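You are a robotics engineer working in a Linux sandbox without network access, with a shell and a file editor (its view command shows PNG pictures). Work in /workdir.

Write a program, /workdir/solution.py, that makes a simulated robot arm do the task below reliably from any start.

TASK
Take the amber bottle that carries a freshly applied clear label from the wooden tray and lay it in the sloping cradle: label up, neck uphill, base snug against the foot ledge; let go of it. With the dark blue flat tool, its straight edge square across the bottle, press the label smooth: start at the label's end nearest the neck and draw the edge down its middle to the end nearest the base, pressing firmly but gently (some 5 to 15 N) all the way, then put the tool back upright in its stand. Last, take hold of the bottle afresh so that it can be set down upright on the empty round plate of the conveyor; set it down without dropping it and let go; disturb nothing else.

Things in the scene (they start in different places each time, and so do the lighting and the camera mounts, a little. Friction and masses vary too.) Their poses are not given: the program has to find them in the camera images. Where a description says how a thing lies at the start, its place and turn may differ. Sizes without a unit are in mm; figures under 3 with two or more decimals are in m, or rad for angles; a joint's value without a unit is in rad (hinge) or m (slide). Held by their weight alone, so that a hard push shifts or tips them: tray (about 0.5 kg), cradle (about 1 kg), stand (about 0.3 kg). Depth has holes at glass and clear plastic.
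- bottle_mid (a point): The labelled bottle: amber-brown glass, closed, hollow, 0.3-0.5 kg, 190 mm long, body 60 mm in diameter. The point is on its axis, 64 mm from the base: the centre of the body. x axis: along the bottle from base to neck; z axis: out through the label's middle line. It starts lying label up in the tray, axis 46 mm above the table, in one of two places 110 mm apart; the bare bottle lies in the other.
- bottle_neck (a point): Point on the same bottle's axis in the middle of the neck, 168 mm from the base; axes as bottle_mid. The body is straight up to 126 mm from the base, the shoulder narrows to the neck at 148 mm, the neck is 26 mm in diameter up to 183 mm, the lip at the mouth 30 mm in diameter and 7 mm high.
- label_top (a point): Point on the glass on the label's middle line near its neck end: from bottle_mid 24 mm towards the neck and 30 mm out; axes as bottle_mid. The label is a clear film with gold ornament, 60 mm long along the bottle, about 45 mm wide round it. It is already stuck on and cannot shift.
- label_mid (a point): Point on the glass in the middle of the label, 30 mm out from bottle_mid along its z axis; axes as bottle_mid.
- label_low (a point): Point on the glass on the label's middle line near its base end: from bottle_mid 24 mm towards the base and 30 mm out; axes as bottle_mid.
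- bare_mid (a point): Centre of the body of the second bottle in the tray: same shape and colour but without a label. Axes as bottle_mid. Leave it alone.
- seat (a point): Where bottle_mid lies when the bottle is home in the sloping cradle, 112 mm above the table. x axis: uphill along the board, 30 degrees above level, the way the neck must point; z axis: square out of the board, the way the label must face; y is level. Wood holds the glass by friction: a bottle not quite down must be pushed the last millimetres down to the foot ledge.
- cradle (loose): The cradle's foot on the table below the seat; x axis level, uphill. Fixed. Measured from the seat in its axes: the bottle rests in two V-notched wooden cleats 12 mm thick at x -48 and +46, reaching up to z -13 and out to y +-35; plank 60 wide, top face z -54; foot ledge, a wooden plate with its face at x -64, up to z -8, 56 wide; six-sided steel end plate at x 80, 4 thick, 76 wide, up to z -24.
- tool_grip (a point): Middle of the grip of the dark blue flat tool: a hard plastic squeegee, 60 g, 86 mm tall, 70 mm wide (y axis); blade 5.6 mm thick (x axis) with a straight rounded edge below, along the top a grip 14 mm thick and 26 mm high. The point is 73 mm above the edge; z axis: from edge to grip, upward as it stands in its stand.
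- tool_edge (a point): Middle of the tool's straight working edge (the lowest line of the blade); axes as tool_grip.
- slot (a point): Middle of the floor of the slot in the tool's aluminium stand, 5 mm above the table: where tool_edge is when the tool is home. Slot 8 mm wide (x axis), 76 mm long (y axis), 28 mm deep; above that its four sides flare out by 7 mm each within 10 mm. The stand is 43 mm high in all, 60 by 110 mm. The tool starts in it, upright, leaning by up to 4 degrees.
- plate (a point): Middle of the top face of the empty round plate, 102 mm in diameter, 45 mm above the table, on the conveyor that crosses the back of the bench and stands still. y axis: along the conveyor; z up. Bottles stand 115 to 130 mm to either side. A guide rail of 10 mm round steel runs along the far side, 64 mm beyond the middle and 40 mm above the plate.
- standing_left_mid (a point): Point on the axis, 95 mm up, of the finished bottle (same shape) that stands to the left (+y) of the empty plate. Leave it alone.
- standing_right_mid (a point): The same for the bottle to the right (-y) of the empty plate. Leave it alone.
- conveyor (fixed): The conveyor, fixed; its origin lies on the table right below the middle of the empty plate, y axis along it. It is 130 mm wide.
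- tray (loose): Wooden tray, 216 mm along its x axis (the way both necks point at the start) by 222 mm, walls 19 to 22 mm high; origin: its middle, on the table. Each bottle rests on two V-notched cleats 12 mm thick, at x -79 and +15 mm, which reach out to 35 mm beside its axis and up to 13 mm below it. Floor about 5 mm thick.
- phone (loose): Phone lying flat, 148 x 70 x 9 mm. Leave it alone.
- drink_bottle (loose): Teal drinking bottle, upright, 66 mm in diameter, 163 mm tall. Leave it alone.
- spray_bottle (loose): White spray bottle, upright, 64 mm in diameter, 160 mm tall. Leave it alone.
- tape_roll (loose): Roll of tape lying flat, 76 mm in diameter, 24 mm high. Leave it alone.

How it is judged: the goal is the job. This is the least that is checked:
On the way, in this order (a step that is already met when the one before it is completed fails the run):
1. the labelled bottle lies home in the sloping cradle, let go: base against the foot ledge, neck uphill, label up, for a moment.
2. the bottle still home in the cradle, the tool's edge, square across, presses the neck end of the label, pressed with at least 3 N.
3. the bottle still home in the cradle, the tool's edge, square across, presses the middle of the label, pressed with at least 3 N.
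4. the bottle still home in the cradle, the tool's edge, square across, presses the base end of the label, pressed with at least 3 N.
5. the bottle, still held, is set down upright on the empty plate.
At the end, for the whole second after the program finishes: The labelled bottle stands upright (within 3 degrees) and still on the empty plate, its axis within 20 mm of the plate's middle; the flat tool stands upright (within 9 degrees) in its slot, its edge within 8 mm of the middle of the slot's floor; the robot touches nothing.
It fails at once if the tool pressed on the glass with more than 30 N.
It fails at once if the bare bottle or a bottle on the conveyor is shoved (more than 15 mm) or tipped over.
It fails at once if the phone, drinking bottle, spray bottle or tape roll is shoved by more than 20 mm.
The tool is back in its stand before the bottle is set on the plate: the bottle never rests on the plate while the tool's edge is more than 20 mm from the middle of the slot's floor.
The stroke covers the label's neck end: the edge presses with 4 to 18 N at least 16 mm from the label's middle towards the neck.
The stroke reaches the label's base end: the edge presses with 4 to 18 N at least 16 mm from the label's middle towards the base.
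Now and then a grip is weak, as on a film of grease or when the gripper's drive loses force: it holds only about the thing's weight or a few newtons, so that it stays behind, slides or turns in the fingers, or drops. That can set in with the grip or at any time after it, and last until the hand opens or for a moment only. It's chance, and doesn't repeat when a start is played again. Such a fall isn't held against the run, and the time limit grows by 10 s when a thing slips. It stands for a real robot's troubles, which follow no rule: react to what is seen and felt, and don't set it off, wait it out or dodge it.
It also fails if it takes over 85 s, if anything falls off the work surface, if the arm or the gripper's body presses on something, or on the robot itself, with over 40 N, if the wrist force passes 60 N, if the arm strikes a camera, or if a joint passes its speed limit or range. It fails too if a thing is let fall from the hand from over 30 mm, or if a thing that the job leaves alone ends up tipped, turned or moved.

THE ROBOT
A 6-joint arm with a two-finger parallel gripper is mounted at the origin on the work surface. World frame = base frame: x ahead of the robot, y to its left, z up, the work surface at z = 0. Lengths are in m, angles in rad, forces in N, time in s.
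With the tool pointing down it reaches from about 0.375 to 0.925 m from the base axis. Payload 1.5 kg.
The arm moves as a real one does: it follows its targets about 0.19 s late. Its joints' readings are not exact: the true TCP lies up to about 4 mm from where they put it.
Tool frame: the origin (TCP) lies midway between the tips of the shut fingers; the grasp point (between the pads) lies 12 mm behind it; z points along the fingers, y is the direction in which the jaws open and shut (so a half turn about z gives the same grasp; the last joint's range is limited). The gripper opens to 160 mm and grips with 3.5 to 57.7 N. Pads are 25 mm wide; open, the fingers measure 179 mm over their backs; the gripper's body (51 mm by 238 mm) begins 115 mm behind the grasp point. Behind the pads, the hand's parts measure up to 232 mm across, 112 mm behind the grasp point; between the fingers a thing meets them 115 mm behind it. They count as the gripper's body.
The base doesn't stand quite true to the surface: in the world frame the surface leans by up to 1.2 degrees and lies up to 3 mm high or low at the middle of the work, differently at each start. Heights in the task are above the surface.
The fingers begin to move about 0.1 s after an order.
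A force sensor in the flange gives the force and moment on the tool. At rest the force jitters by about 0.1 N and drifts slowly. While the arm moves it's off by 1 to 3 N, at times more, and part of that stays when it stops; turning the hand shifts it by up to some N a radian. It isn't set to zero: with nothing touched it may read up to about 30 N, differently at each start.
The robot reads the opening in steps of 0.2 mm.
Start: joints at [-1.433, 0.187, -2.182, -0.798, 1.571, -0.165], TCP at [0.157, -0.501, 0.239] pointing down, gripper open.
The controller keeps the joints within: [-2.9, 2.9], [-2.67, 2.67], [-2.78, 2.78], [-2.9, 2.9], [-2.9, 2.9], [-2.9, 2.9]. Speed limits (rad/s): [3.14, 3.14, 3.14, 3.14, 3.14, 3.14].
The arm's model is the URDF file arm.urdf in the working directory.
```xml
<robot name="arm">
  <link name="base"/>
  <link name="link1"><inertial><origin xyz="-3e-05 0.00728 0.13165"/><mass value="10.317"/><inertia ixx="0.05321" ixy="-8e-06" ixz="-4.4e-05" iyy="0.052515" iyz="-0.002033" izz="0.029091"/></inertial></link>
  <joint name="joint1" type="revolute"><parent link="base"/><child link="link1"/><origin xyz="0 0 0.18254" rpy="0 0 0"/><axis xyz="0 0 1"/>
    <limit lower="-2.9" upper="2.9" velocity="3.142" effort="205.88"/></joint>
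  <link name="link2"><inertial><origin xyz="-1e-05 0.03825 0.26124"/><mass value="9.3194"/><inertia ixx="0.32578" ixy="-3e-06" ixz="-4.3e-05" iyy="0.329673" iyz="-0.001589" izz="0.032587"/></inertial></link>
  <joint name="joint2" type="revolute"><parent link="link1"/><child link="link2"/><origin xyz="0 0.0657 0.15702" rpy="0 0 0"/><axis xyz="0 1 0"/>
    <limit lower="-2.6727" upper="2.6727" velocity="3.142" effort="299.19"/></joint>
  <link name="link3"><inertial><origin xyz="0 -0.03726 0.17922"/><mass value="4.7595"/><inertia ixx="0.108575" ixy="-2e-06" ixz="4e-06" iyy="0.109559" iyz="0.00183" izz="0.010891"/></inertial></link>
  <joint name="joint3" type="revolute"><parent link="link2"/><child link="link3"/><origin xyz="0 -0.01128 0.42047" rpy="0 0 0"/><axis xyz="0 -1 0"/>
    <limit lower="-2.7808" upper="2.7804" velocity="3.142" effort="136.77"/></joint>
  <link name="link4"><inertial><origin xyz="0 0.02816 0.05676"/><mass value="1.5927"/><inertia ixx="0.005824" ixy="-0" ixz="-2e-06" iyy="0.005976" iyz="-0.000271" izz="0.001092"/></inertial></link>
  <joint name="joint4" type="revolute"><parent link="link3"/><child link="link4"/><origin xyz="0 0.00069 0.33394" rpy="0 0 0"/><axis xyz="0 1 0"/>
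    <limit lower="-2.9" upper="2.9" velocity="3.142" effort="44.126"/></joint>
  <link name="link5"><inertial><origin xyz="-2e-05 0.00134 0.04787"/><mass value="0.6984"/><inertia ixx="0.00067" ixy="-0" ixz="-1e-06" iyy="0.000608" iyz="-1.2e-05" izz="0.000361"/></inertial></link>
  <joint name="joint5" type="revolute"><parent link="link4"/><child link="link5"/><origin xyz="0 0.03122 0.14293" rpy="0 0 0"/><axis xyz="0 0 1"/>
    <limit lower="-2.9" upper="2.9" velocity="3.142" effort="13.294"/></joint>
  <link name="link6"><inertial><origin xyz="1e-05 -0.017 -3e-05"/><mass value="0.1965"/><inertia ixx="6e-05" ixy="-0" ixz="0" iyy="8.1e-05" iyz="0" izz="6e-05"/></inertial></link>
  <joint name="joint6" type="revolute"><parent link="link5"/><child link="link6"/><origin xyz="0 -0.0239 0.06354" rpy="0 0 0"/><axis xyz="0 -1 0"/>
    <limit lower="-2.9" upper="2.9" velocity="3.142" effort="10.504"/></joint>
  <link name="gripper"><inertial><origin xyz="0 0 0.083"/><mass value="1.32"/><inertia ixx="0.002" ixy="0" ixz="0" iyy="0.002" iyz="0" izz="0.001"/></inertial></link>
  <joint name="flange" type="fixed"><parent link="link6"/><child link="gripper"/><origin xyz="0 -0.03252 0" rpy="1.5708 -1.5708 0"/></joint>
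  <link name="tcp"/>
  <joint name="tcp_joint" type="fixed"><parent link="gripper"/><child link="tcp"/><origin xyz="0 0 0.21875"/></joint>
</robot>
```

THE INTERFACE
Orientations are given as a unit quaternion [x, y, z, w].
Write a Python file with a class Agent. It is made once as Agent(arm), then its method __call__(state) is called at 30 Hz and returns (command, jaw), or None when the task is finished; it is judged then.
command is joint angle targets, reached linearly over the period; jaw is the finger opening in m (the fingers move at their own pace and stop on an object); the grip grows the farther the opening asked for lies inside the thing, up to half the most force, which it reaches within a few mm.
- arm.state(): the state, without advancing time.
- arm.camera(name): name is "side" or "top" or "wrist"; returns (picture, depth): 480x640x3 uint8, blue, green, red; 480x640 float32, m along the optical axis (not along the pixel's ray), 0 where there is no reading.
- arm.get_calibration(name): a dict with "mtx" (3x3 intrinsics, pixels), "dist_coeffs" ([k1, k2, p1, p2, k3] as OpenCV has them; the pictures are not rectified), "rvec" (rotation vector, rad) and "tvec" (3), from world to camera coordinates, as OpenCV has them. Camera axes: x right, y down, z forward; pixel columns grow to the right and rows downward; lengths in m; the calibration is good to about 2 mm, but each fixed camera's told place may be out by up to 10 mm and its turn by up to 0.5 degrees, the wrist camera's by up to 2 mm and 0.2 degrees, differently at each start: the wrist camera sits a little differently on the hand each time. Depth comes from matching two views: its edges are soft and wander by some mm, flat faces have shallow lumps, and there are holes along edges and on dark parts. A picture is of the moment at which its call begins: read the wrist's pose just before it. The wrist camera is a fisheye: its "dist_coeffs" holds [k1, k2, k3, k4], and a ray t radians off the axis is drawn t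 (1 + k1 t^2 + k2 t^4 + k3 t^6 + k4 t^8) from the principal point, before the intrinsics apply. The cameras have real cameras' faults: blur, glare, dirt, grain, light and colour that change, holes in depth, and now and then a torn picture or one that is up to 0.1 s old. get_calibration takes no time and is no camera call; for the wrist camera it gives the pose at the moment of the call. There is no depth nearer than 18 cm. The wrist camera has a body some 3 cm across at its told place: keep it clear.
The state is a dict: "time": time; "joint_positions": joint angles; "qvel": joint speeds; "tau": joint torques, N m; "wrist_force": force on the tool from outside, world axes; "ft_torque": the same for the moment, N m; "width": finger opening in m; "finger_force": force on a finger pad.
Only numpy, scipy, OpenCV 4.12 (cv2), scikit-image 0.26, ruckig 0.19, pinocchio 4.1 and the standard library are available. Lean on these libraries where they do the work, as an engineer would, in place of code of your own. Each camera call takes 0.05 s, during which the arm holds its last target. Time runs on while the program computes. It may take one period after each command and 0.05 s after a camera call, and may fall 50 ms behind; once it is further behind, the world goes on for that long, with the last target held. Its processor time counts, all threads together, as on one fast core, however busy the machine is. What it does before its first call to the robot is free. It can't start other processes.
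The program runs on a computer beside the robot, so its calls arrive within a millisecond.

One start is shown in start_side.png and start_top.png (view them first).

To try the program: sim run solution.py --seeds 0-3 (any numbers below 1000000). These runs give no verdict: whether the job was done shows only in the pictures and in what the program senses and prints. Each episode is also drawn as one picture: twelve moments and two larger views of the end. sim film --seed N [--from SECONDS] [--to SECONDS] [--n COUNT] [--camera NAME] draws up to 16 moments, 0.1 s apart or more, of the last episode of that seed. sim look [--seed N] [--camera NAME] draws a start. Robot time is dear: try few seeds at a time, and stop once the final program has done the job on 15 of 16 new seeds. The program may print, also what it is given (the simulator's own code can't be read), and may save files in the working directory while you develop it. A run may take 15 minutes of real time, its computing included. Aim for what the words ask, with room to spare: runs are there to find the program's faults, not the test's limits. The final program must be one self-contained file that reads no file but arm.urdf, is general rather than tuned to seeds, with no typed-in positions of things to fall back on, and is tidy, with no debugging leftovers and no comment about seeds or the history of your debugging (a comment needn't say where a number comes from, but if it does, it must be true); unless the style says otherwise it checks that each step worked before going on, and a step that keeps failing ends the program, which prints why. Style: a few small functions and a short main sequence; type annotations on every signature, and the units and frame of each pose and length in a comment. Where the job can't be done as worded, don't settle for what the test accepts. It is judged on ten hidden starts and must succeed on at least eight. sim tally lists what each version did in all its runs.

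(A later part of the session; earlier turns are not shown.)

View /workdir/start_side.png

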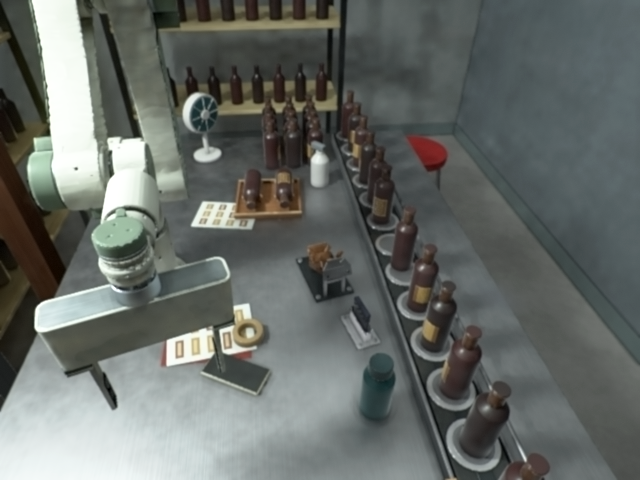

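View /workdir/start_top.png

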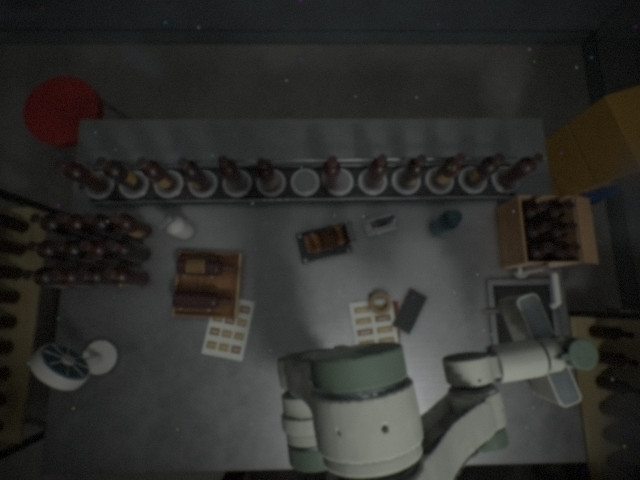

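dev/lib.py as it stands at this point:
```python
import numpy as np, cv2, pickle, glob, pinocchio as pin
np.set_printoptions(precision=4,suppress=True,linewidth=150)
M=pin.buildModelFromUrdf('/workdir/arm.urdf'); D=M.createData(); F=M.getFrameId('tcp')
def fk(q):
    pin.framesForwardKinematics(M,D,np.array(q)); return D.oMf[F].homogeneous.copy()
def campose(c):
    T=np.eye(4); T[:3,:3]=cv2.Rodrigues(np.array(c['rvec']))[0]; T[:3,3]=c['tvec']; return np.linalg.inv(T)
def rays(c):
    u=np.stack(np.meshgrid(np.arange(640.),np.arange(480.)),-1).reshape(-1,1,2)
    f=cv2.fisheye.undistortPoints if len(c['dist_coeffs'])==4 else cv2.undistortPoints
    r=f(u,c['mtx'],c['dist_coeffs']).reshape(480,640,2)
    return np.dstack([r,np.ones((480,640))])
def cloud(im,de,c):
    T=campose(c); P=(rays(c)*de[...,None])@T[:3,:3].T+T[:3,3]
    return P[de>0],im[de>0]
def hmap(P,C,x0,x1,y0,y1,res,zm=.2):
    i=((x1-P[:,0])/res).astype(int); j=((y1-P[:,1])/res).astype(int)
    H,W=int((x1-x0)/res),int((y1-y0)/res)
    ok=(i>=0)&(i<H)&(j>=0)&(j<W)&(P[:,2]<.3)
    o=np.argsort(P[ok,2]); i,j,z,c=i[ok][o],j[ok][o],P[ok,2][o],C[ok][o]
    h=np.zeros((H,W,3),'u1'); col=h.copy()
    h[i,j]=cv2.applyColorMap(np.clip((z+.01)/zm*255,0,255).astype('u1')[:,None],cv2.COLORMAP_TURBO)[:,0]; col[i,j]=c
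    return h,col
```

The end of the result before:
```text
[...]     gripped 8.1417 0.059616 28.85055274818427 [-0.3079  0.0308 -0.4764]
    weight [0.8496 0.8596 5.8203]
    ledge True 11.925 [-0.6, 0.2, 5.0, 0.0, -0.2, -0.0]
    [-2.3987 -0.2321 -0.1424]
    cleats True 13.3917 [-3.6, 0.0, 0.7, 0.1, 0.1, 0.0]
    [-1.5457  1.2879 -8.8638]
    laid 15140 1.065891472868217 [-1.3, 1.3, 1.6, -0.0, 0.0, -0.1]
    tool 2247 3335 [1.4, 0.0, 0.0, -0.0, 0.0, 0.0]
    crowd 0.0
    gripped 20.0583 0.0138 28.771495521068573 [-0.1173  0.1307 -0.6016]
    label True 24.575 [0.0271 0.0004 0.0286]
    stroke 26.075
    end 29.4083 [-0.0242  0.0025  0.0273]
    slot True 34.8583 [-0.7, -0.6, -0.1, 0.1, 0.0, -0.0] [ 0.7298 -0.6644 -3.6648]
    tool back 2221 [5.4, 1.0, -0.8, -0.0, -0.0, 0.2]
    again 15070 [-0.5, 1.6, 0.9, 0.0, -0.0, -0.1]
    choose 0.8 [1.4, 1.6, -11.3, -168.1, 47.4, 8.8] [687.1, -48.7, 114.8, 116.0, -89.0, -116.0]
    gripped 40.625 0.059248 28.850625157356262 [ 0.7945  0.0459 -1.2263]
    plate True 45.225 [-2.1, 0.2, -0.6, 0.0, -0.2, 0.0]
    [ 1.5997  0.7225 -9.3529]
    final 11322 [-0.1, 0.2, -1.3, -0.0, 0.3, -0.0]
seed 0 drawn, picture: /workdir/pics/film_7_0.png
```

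View /workdir/pics/film_7_0.png

```bash
cd /workdir; cat > dev/lg.py <<'E'
import sys; sys.path.insert(0,'dev')
from lib import *
d=pickle.load(open(f'data/r{sys.argv[1]}.pkl','rb')); k=int(sys.argv[2]); np.set_printoptions(precision=2,floatmode='fixed')
a=list(map(float,sys.argv[3:]))
for t0,t1 in zip(a[::2],a[1::2]):
    L=[l for l in d['log'] if t0<=l[0]['time']<=t1]; T0=fk(L[0][0]['joint_positions']); R=T0[:3,:3]
    print('t  cmd(hand axes) meas  push  torque width ff')
    for st,q,j,z in L[::k]:
        print(f"{st['time']:.2f}",(fk(q)[:3,3]-T0[:3,3])@R*1e3,(fk(st['joint_positions'])[:3,3]-T0[:3,3])@R*1e3,(z-st['wrist_force'])@R,(st['ft_torque']-L[0][0]['ft_torque'])@R,f"{st['width']*1e3:.1f} {st['finger_force']:.1f}")
E
cat > dev/sh.py <<'E'
import sys; sys.path.insert(0,'dev')
from lib import *
d=pickle.load(open(f'data/r{sys.argv[1]}.pkl','rb')); S=d['shots']
print([(i,s[4],round(s[3]['time'],1)) for i,s in enumerate(S)])
rows=[[],[]]
for i in map(int,sys.argv[2:]):
    im,de=S[i][:2]; rows[0].append(im); rows[1].append(cv2.applyColorMap(np.clip((de-.15)/(.4 if S[i][4]=='wrist' else 1.5)*255,0,255).astype('u1'),cv2.COLORMAP_TURBO)*(de>0)[...,None].astype('u1'))
if rows[0]: cv2.imwrite('dev/m.png',np.vstack([np.hstack(r) for r in rows]))
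E
python3 dev/lg.py 0 3 7.3 8.3 11.3 14.4 23.8 29.6 33 35.3 44.3 45.8; python3 dev/sh.py 0 4 7 11
```

View /workdir/dev/m.png

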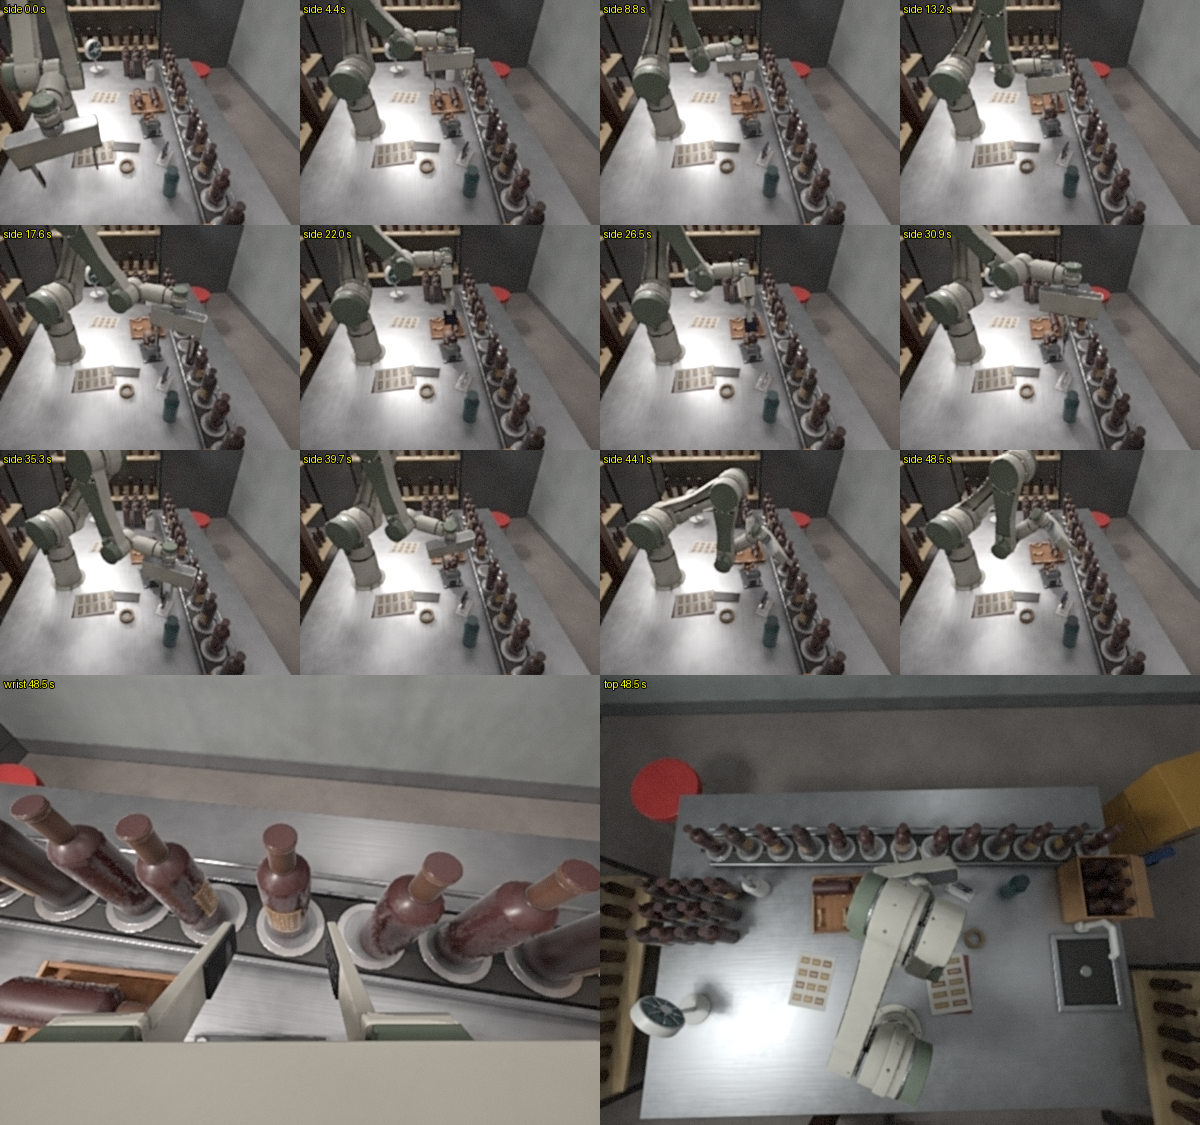

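```text
t  cmd(hand axes) meas  push  torque width ff
7.31 [0.01 2.61 1.37] [0.00 0.00 0.00] [  8.30   9.33 -23.95] [0.00 0.00 0.00] 76.0 0.0
7.41 [0.01 2.61 1.37] [-0.31  0.17 -0.22] [  8.17   8.66 -23.80] [-0.02 -0.00  0.00] 76.0 0.0
7.51 [0.01 2.61 1.37] [-0.26  1.03  0.15] [  8.41   9.01 -24.19] [-0.01  0.02  0.00] 76.0 0.0
7.61 [0.01 2.61 1.37] [-0.16  1.60  0.55] [  8.43   9.27 -24.13] [ 0.00 -0.00 -0.00] 76.0 0.0
7.71 [0.01 2.61 1.37] [-0.09  1.99  0.88] [  8.58   9.21 -24.11] [ 0.00 -0.00 -0.01] 76.0 0.0
7.81 [0.01 2.61 1.37] [-0.05  2.26  1.10] [-0.09  0.18 -0.14] [ 0.00 -0.00  0.00] 76.0 0.0
7.91 [0.01 2.61 1.37] [-0.01  2.42  1.23] [-0.02  0.08  0.08] [ 0.02 -0.00 -0.01] 76.0 0.0
8.01 [0.01 2.61 1.37] [-0.00  2.50  1.30] [-0.04  0.10  0.21] [ 0.02 -0.00 -0.01] 63.5 0.0
8.11 [0.01 2.61 1.37] [-0.00  2.47  1.30] [-0.07  0.42  0.18] [ 0.02  0.00 -0.00] 59.6 28.9
8.21 [-0.57  2.58 -1.60] [-0.00  2.48  1.30] [0.09 0.34 0.44] [ 0.04 -0.01  0.00] 59.6 28.9
t  cmd(hand axes) meas  push  torque width ff
11.32 [-1.83  0.44  0.44] [0.00 0.00 0.00] [-0.10 -0.79 -0.63] [0.00 0.00 0.00] 59.6 28.8
11.43 [-2.61  0.44  0.58] [-0.77 -0.05  0.12] [-0.23 -0.23 -0.73] [ 0.01 -0.01 -0.00] 59.6 28.9
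11.53 [-3.40  0.44  0.72] [-1.64  0.17  0.34] [-0.07 -0.36 -0.57] [ 0.02  0.00 -0.01] 59.6 28.9
11.62 [-4.19  0.44  0.86] [-2.46  0.29  0.52] [-0.14 -0.40 -0.01] [ 0.01 -0.01 -0.01] 59.6 28.9
11.72 [-4.98  0.44  1.00] [-3.25  0.33  0.66] [-0.29  0.02 -0.12] [ 0.03  0.01 -0.00] 59.6 28.8
11.82 [-5.76  0.44  1.14] [-3.69  0.35  0.76] [-0.91  0.14  0.16] [ 0.01  0.17 -0.02] 59.6 28.9
11.93 [-6.03  0.44  1.18] [-3.73  0.26  0.75] [-2.49 -0.20  0.52] [-0.05  0.52 -0.06] 59.6 28.9
12.03 [-6.03  0.44  1.18] [-4.28  0.09  0.77] [-2.99  0.08  0.27] [ 0.02  0.60 -0.01] 59.6 28.9
12.12 [-6.03  0.44  1.18] [-5.06  0.14  0.91] [-2.85  0.46  0.61] [ 0.07  0.58 -0.01] 59.6 28.9
12.22 [-6.03  0.44  1.18] [-5.37  0.21  0.98] [-2.44  0.11  0.74] [ 0.05  0.61 -0.00] 59.6 28.9
12.32 [-6.03  0.44  1.18] [-5.57  0.24  0.99] [-2.47  0.08  0.78] [0.06 0.59 0.00] 59.6 28.9
12.43 [-5.99  0.44  1.38] [-5.73  0.27  1.02] [-2.34  0.23  0.56] [ 0.06  0.59 -0.00] 59.6 28.9
12.53 [-5.89  0.44  1.97] [-5.80  0.28  1.05] [-2.58  0.13  0.80] [ 0.06  0.61 -0.00] 59.6 28.9
12.62 [-5.78  0.44  2.56] [-5.97  0.42  1.42] [-2.66  0.20  0.86] [0.06 0.61 0.00] 59.6 28.8
12.72 [-5.68  0.44  3.15] [-6.26  0.47  1.90] [-2.37  0.07  1.01] [0.04 0.58 0.02] 59.6 28.9
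12.82 [-5.58  0.45  3.74] [-6.38  0.43  2.40] [-2.40  0.32  0.90] [0.04 0.60 0.01] 59.6 28.9
12.93 [-5.47  0.45  4.33] [-6.44  0.40  2.99] [-2.41  0.21  0.75] [0.04 0.53 0.00] 59.6 28.8
13.03 [-5.37  0.45  4.92] [-6.31  0.45  3.65] [-2.39  0.27  0.57] [0.04 0.46 0.01] 59.6 28.8
13.12 [-5.26  0.45  5.52] [-6.18  0.51  4.32] [-1.72  0.23  0.82] [ 0.04  0.36 -0.01] 59.6 28.8
13.22 [-5.16  0.45  6.11] [-6.07  0.56  4.97] [-1.56 -0.01  0.46] [ 0.03  0.29 -0.01] 59.6 28.9
13.32 [-5.06  0.45  6.70] [-5.97  0.46  5.50] [-1.03 -1.16  2.37] [-0.25  0.14 -0.03] 59.6 28.8
13.43 [-5.06  0.45  6.70] [-5.79  0.20  5.65] [-0.11 -2.27  6.21] [-0.47  0.03 -0.03] 59.6 28.8
13.53 [-5.06  0.45  6.70] [-5.44 -0.11  5.82] [-0.15 -1.99  7.98] [-0.39  0.02 -0.04] 59.6 28.8
13.62 [-5.06  0.45  6.70] [-5.22 -0.25  5.90] [-0.19 -1.67  8.65] [-0.31  0.01 -0.04] 59.6 28.8
13.72 [-5.06  0.45  6.70] [-5.13 -0.28  5.95] [-0.27 -1.76  9.12] [-0.28  0.01 -0.05] 59.6 28.8
13.82 [-5.06  0.45  6.70] [-5.12 -0.29  5.96] [-0.15 -1.36  9.27] [-0.29  0.01 -0.04] 59.6 28.8
13.93 [-5.06  0.45  6.70] [-5.11 -0.31  5.95] [-0.31 -1.30  9.35] [-0.29  0.01 -0.04] 59.6 28.8
14.03 [-5.06  0.45  6.70] [-4.85  0.01  6.24] [-1.37 -0.42  2.28] [ 0.01  0.28 -0.02] 61.8 0.0
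14.12 [-5.06  0.45  6.70] [-4.75  0.26  6.61] [-0.79 -0.10  2.96] [ 0.03  0.27 -0.01] 78.2 0.0
14.22 [-5.06  0.45  6.70] [-4.78  0.49  6.79] [-0.64 -0.33  2.69] [ 0.00  0.24 -0.01] 85.0 0.0
14.32 [-5.06  0.45  6.70] [-4.72  0.43  6.76] [-0.89 -0.13  2.66] [ 0.02  0.24 -0.00] 85.9 0.0
t  cmd(hand axes) meas  push  torque width ff
23.81 [-0.01  0.02  1.27] [0.00 0.00 0.00] [ 0.03 -0.26 -0.09] [0.00 0.00 0.00] 13.8 28.8
23.91 [-0.01  0.02  1.87] [0.01 0.02 0.58] [-0.18 -0.37 -0.28] [-0.00 -0.01  0.00] 13.8 28.8
24.01 [-0.01  0.02  2.47] [0.02 0.04 1.17] [ 0.34 -0.20 -0.18] [-0.01 -0.01  0.01] 13.8 28.8
24.11 [-0.01  0.02  3.07] [0.01 0.02 1.79] [-0.32  0.03 -0.19] [0.01 0.00 0.01] 13.8 28.8
24.21 [-0.01  0.02  3.67] [0.02 0.04 2.38] [-0.28 -0.11 -0.35] [0.01 0.00 0.00] 13.8 28.8
24.31 [-0.01  0.02  4.27] [0.01 0.02 2.98] [-0.20 -0.39 -0.42] [-0.00  0.01 -0.00] 13.8 28.8
24.41 [-0.01  0.02  4.87] [0.00 0.04 3.59] [-0.17 -0.37  0.00] [0.00 0.01 0.01] 13.8 28.8
24.51 [-0.01  0.02  5.47] [0.14 0.06 4.05] [ 0.37 -0.55  1.22] [ 0.00 -0.09  0.01] 13.8 28.8
24.61 [-0.01  0.02  5.62] [0.49 0.14 4.30] [0.32 0.02 3.84] [ 0.04 -0.21  0.01] 13.8 28.8
24.71 [-0.01  0.02  5.77] [0.73 0.20 4.50] [1.29 0.02 5.83] [ 0.04 -0.35 -0.01] 13.8 28.8
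24.81 [-0.01  0.02  5.85] [0.87 0.32 4.66] [1.37 0.04 6.83] [-0.03 -0.28  0.00] 13.8 28.8
24.91 [-0.01  0.02  5.93] [0.94 0.51 4.83] [ 1.39 -0.28  7.43] [-0.09 -0.31 -0.00] 13.8 28.8
25.01 [-0.01  0.02  5.99] [0.99 0.59 4.91] [ 1.44 -0.50  7.59] [-0.12 -0.33 -0.01] 13.8 28.8
25.11 [-0.01  0.02  6.05] [1.02 0.65 4.96] [ 1.29 -0.36  7.32] [-0.16 -0.34  0.00] 13.8 28.8
25.21 [-0.01  0.02  6.11] [1.05 0.70 4.99] [ 1.22 -0.50  7.92] [-0.15 -0.37  0.00] 13.8 28.8
25.31 [-0.01  0.02  6.15] [1.07 0.75 5.04] [ 1.21 -0.72  7.93] [-0.19 -0.37 -0.01] 13.8 28.8
25.41 [-0.01  0.02  6.20] [1.11 0.79 5.06] [ 1.29 -0.33  7.90] [-0.19 -0.38 -0.01] 13.8 28.8
25.51 [-0.01  0.02  6.24] [1.12 0.83 5.11] [ 1.23 -0.83  8.00] [-0.20 -0.39 -0.00] 13.8 28.8
25.61 [-0.01  0.02  6.28] [1.14 0.86 5.13] [ 1.19 -0.74  8.00] [-0.21 -0.40 -0.00] 13.8 28.8
25.71 [-0.01  0.02  6.32] [1.15 0.88 5.16] [ 1.59 -0.75  8.06] [-0.24 -0.40 -0.01] 13.8 28.8
25.81 [-0.01  0.02  6.35] [1.17 0.92 5.19] [ 1.32 -0.84  8.30] [-0.23 -0.41  0.00] 13.8 28.8
25.91 [-0.01  0.02  6.37] [1.18 0.94 5.22] [ 1.47 -0.87  8.40] [-0.24 -0.42 -0.01] 13.8 28.8
26.01 [-0.01  0.02  6.39] [1.19 0.96 5.22] [ 1.40 -0.99  8.33] [-0.24 -0.42 -0.01] 13.8 28.8
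26.11 [-0.01 -1.18  6.41] [1.20 0.97 5.24] [ 1.26 -1.14  8.63] [-0.25 -0.41 -0.01] 13.8 28.8
26.21 [-0.01 -2.98  6.43] [1.23 1.00 5.28] [ 1.55 -1.12  8.74] [-0.28 -0.44 -0.01] 13.8 28.8
26.31 [-0.01 -4.78  6.43] [1.35 1.01 5.43] [ 1.42 -1.88  9.02] [-0.51 -0.45 -0.01] 13.8 28.8
26.41 [-0.01 -6.58  6.44] [1.48 0.33 5.41] [ 0.84 -2.83  8.44] [-0.78 -0.21 -0.02] 13.8 28.8
26.51 [-0.02 -8.38  6.47] [ 1.58 -0.97  5.39] [ 0.18 -3.30  8.37] [-0.91 -0.02 -0.03] 13.8 28.8
26.61 [ -0.02 -10.18   6.50] [ 1.56 -2.59  5.40] [ 0.17 -3.71  8.43] [-0.99 -0.05 -0.02] 13.8 28.8
26.71 [ -0.02 -11.98   6.52] [ 1.56 -4.28  5.42] [ 0.16 -3.45  8.34] [-1.03 -0.05 -0.02] 13.8 28.8
26.81 [ -0.02 -13.78   6.54] [ 1.54 -5.99  5.44] [ 0.09 -4.02  8.60] [-1.08 -0.04 -0.02] 13.8 28.8
26.91 [ -0.02 -15.58   6.55] [ 1.51 -7.73  5.47] [ 0.08 -3.69  8.95] [-1.11 -0.04 -0.03] 13.8 28.8
27.01 [ -0.02 -17.38   6.54] [ 1.53 -9.46  5.47] [ 0.07 -4.20  9.25] [-1.13 -0.08 -0.04] 13.8 28.8
27.11 [ -0.02 -19.18   6.54] [  1.57 -11.26   5.48] [-0.59 -3.70  8.88] [-1.14 -0.05 -0.02] 13.8 28.8
27.21 [ -0.02 -20.98   6.54] [  1.59 -13.08   5.47] [ 0.22 -3.69  8.95] [-1.12 -0.05 -0.02] 13.8 28.8
27.31 [ -0.02 -22.78   6.56] [  1.61 -14.91   5.48] [-0.40 -3.67  8.25] [-1.11 -0.05 -0.02] 13.8 28.8
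27.41 [ -0.03 -24.58   6.57] [  1.65 -16.74   5.47] [-0.24 -3.98  8.93] [-1.09 -0.04 -0.03] 13.8 28.8
27.51 [ -0.03 -26.38   6.56] [  1.67 -18.55   5.48] [-0.51 -3.61  9.48] [-1.08 -0.06 -0.03] 13.8 28.8
27.61 [ -0.03 -28.18   6.56] [  1.70 -20.38   5.48] [ 0.09 -3.72  9.00] [-1.07 -0.06 -0.03] 13.8 28.8
27.71 [ -0.03 -29.98   6.57] [  1.74 -22.20   5.48] [ 0.27 -3.65  8.83] [-1.07 -0.05 -0.02] 13.8 28.8
27.81 [ -0.03 -31.78   6.60] [  1.77 -24.04   5.48] [ 0.10 -3.79  8.64] [-1.05 -0.07 -0.03] 13.8 28.8
27.91 [ -0.03 -33.58   6.62] [  1.79 -25.85   5.48] [-0.04 -3.80  8.32] [-1.02 -0.07 -0.02] 13.8 28.8
28.01 [ -0.03 -35.38   6.65] [  1.83 -27.66   5.49] [ 0.40 -3.70  8.32] [-1.03 -0.08 -0.04] 13.8 28.8
28.11 [ -0.03 -37.18   6.66] [  1.88 -29.46   5.50] [ 0.14 -3.54  8.39] [-1.04 -0.08 -0.03] 13.8 28.8
28.21 [ -0.03 -38.98   6.69] [  1.91 -31.25   5.51] [ 0.10 -3.10  8.53] [-1.02 -0.05 -0.02] 13.8 28.8
28.31 [ -0.04 -40.78   6.71] [  1.94 -33.05   5.52] [ 0.18 -3.57  8.56] [-1.05 -0.07 -0.04] 13.8 28.8
28.41 [ -0.04 -42.58   6.72] [  1.97 -34.82   5.53] [-0.16 -3.93  8.72] [-1.05 -0.05 -0.02] 13.8 28.8
28.51 [ -0.04 -44.38   6.74] [  2.00 -36.61   5.54] [-0.09 -3.97  8.56] [-1.06 -0.06 -0.01] 13.8 28.8
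28.61 [ -0.04 -46.18   6.77] [  2.03 -38.40   5.56] [-0.29 -3.58  8.27] [-1.05 -0.05 -0.03] 13.8 28.8
28.71 [ -0.04 -47.98   6.78] [  2.06 -40.19   5.56] [-0.45 -3.25  8.81] [-1.05 -0.04 -0.02] 13.8 28.8
28.81 [ -0.04 -49.78   6.77] [  2.10 -41.97   5.57] [-0.12 -3.39  9.14] [-1.05 -0.06 -0.03] 13.8 28.8
28.91 [ -0.04 -51.58   6.78] [  2.11 -43.76   5.59] [ 0.13 -3.63  9.01] [-1.07 -0.06 -0.03] 13.8 28.8
29.01 [ -0.04 -53.38   6.78] [  2.15 -45.56   5.58] [-0.31 -3.82  9.06] [-1.08 -0.05 -0.03] 13.8 28.8
29.11 [ -0.04 -55.18   6.79] [  2.15 -47.34   5.61] [ 0.08 -4.12  8.79] [-1.09 -0.06 -0.02] 13.8 28.8
29.21 [ -0.04 -55.18   6.79] [  2.16 -49.15   5.61] [ 0.07 -4.05  8.44] [-1.08 -0.07 -0.02] 13.8 28.8
29.31 [ -0.04 -55.18   6.79] [  2.17 -50.66   5.62] [ 0.02 -3.39  8.92] [-0.96 -0.02 -0.03] 13.8 28.8
29.41 [ -0.04 -55.18   6.64] [  2.13 -51.58   5.62] [-0.18 -3.13  8.70] [-0.79  0.01 -0.03] 13.8 28.8
29.51 [ -0.04 -55.18  -0.45] [  2.09 -52.03   5.62] [-0.29 -2.23  8.45] [-0.67  0.07 -0.02] 13.8 28.8
t  cmd(hand axes) meas  push  torque width ff
33.02 [0.01 0.06 6.37] [0.00 0.00 0.00] [ 0.11 -0.20  0.16] [0.00 0.00 0.00] 13.8 28.8
33.12 [0.01 0.06 9.37] [ 0.01 -0.01  2.97] [ 0.33 -0.38  0.17] [ 0.00 -0.01 -0.01] 13.8 28.8
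33.23 [ 0.01  0.06 12.37] [-0.00  0.11  6.03] [0.32 0.17 0.19] [-0.12  0.00  0.01] 13.8 28.8
33.33 [ 0.01  0.06 15.37] [0.02 0.14 9.06] [0.38 0.13 0.22] [-0.12 -0.02 -0.00] 13.8 28.8
33.42 [ 0.01  0.06 18.37] [ 0.03  0.13 12.06] [-0.01 -0.44  0.65] [-0.16  0.01  0.00] 13.8 28.8
33.52 [ 0.01  0.06 21.37] [ 0.02  0.08 15.02] [ 0.01 -1.03  0.19] [-0.16 -0.01  0.01] 13.8 28.8
33.62 [ 0.01  0.06 23.64] [ 0.03  0.02 17.97] [ 0.49 -0.79 -0.03] [-0.17 -0.01  0.00] 13.8 28.8
33.73 [ 0.01  0.06 24.44] [ 0.01  0.03 20.94] [ 0.06 -0.61  0.13] [-0.07 -0.01 -0.00] 13.8 28.8
33.83 [ 0.01  0.06 25.24] [ 0.01  0.04 23.02] [0.06 0.26 0.40] [-0.04  0.00  0.00] 13.8 28.8
33.92 [ 0.01  0.06 26.04] [-0.01  0.04 24.13] [-0.21 -0.40  0.79] [-0.12  0.01  0.01] 13.8 28.8
34.02 [ 0.01  0.06 26.84] [-0.02  0.03 24.97] [-0.67 -0.62  0.45] [-0.18  0.02  0.01] 13.8 28.8
34.12 [ 0.01  0.06 27.64] [-0.01  0.02 25.79] [-0.28 -0.51  0.44] [-0.15  0.00 -0.00] 13.8 28.8
34.23 [ 0.01  0.06 28.44] [-0.00 -0.03 26.59] [-0.40 -0.38  0.26] [-0.16 -0.00  0.00] 13.8 28.8
34.33 [ 0.01  0.06 29.24] [-0.00 -0.02 27.43] [-0.17 -0.37  0.01] [-0.15  0.00 -0.01] 13.8 28.8
34.42 [ 0.01  0.06 30.04] [ 0.00 -0.01 28.26] [-0.43  0.04  0.19] [-0.13  0.01  0.01] 13.8 28.8
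34.52 [ 0.01  0.06 30.84] [ 0.00 -0.01 29.08] [-0.08 -0.29  0.77] [-0.11  0.01 -0.01] 13.8 28.8
34.62 [ 0.01  0.06 31.64] [ 0.00 -0.00 29.89] [-0.15 -0.42  0.53] [-0.10 -0.00 -0.00] 13.8 28.8
34.73 [ 0.01  0.06 32.44] [-0.00 -0.01 30.69] [ 0.15 -0.31  0.66] [-0.11 -0.01  0.00] 13.8 28.8
34.83 [ 0.01  0.06 32.97] [ 0.01 -0.22 31.26] [ 0.03 -0.83  2.61] [-0.23 -0.02 -0.01] 13.8 28.8
34.92 [ 0.01  0.06 32.97] [ 0.05 -0.95 31.31] [ 0.21 -1.13  6.25] [-0.49 -0.03  0.01] 13.8 28.8
35.02 [ 0.01  0.06 32.97] [ 0.01 -0.15 32.55] [ 0.10 -0.24 -0.36] [-0.03  0.00  0.01] 20.8 0.0
35.12 [ 0.01  0.06 32.97] [-0.03  0.01 32.96] [0.03 0.52 0.48] [ 0.04 -0.01 -0.01] 36.2 0.0
35.23 [ 0.01  0.06 32.97] [-0.03  0.22 33.14] [0.03 0.11 0.23] [ 0.01  0.00 -0.00] 39.6 0.0
t  cmd(hand axes) meas  push  torque width ff
44.33 [-1.11  0.00  1.24] [0.00 0.00 0.00] [-0.11 -0.44  0.20] [0.00 0.00 0.00] 59.2 28.8
44.42 [-1.65  0.00  1.84] [-0.51 -0.00  0.58] [-0.01 -0.11  0.32] [0.01 0.00 0.00] 59.2 28.8
44.52 [-2.18  0.00  2.43] [-1.04  0.02  1.17] [-0.13 -0.28 -0.22] [-0.00 -0.00  0.00] 59.2 28.8
44.62 [-2.72  0.00  3.03] [-1.57  0.01  1.76] [-0.27 -0.85  0.54] [-0.00  0.00  0.00] 59.2 28.8
44.73 [-3.26  0.00  3.62] [-2.09  0.01  2.35] [-0.12 -0.53  0.10] [0.01 0.00 0.00] 59.2 28.8
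44.83 [-3.79  0.00  4.22] [-2.64  0.00  2.95] [-0.01 -0.29  0.26] [ 0.01 -0.01  0.01] 59.2 28.9
44.92 [-4.33  0.00  4.81] [-3.18 -0.01  3.55] [-0.36 -0.35 -0.01] [ 0.01  0.01 -0.01] 59.2 28.8
45.02 [-4.86  0.00  5.40] [-3.72  0.01  4.14] [-0.49 -0.59 -0.09] [-0.01  0.01  0.01] 59.2 28.8
45.12 [-5.40  0.00  6.00] [-3.75  0.01  4.47] [-0.98 -0.82  1.30] [-0.02  0.15 -0.00] 59.2 28.8
45.23 [-5.58  0.00  6.20] [-3.57  0.03  4.70] [-2.36 -0.89  3.00] [-0.02  0.36 -0.02] 59.2 28.8
45.33 [-5.58  0.00  6.20] [-3.38  0.06  4.90] [-3.37 -0.31  5.17] [-0.03  0.63 -0.05] 59.2 28.8
45.42 [-5.58  0.00  6.20] [-3.29  0.06  4.98] [-4.44 -0.19  6.91] [-0.04  0.86 -0.08] 59.2 28.8
45.52 [-5.58  0.00  6.20] [-3.30  0.06  5.00] [-5.08 -0.30  7.82] [-0.03  0.99 -0.09] 59.2 28.8
45.62 [-5.58  0.00  6.20] [-3.30  0.06  5.00] [-5.22 -0.34  8.11] [-0.04  1.02 -0.08] 59.2 28.9
45.73 [-5.58  0.00  6.20] [-5.33  0.09  6.07] [-2.23 -0.09  2.84] [0.03 0.48 0.00] 66.1 0.0
[(0, 'top', 0.0), (1, 'wrist', 3.1), (2, 'wrist', 4.4), (3, 'wrist', 5.8), (4, 'wrist', 10.5), (5, 'wrist', 16.0), (6, 'wrist', 18.0), (7, 'wrist', 23.1), (8, 'wrist', 32.2), (9, 'wrist', 36.7), (10, 'wrist', 38.5), (11, 'wrist', 43.5), (12, 'side', 43.6), (13, 'wrist', 47.1)]
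```

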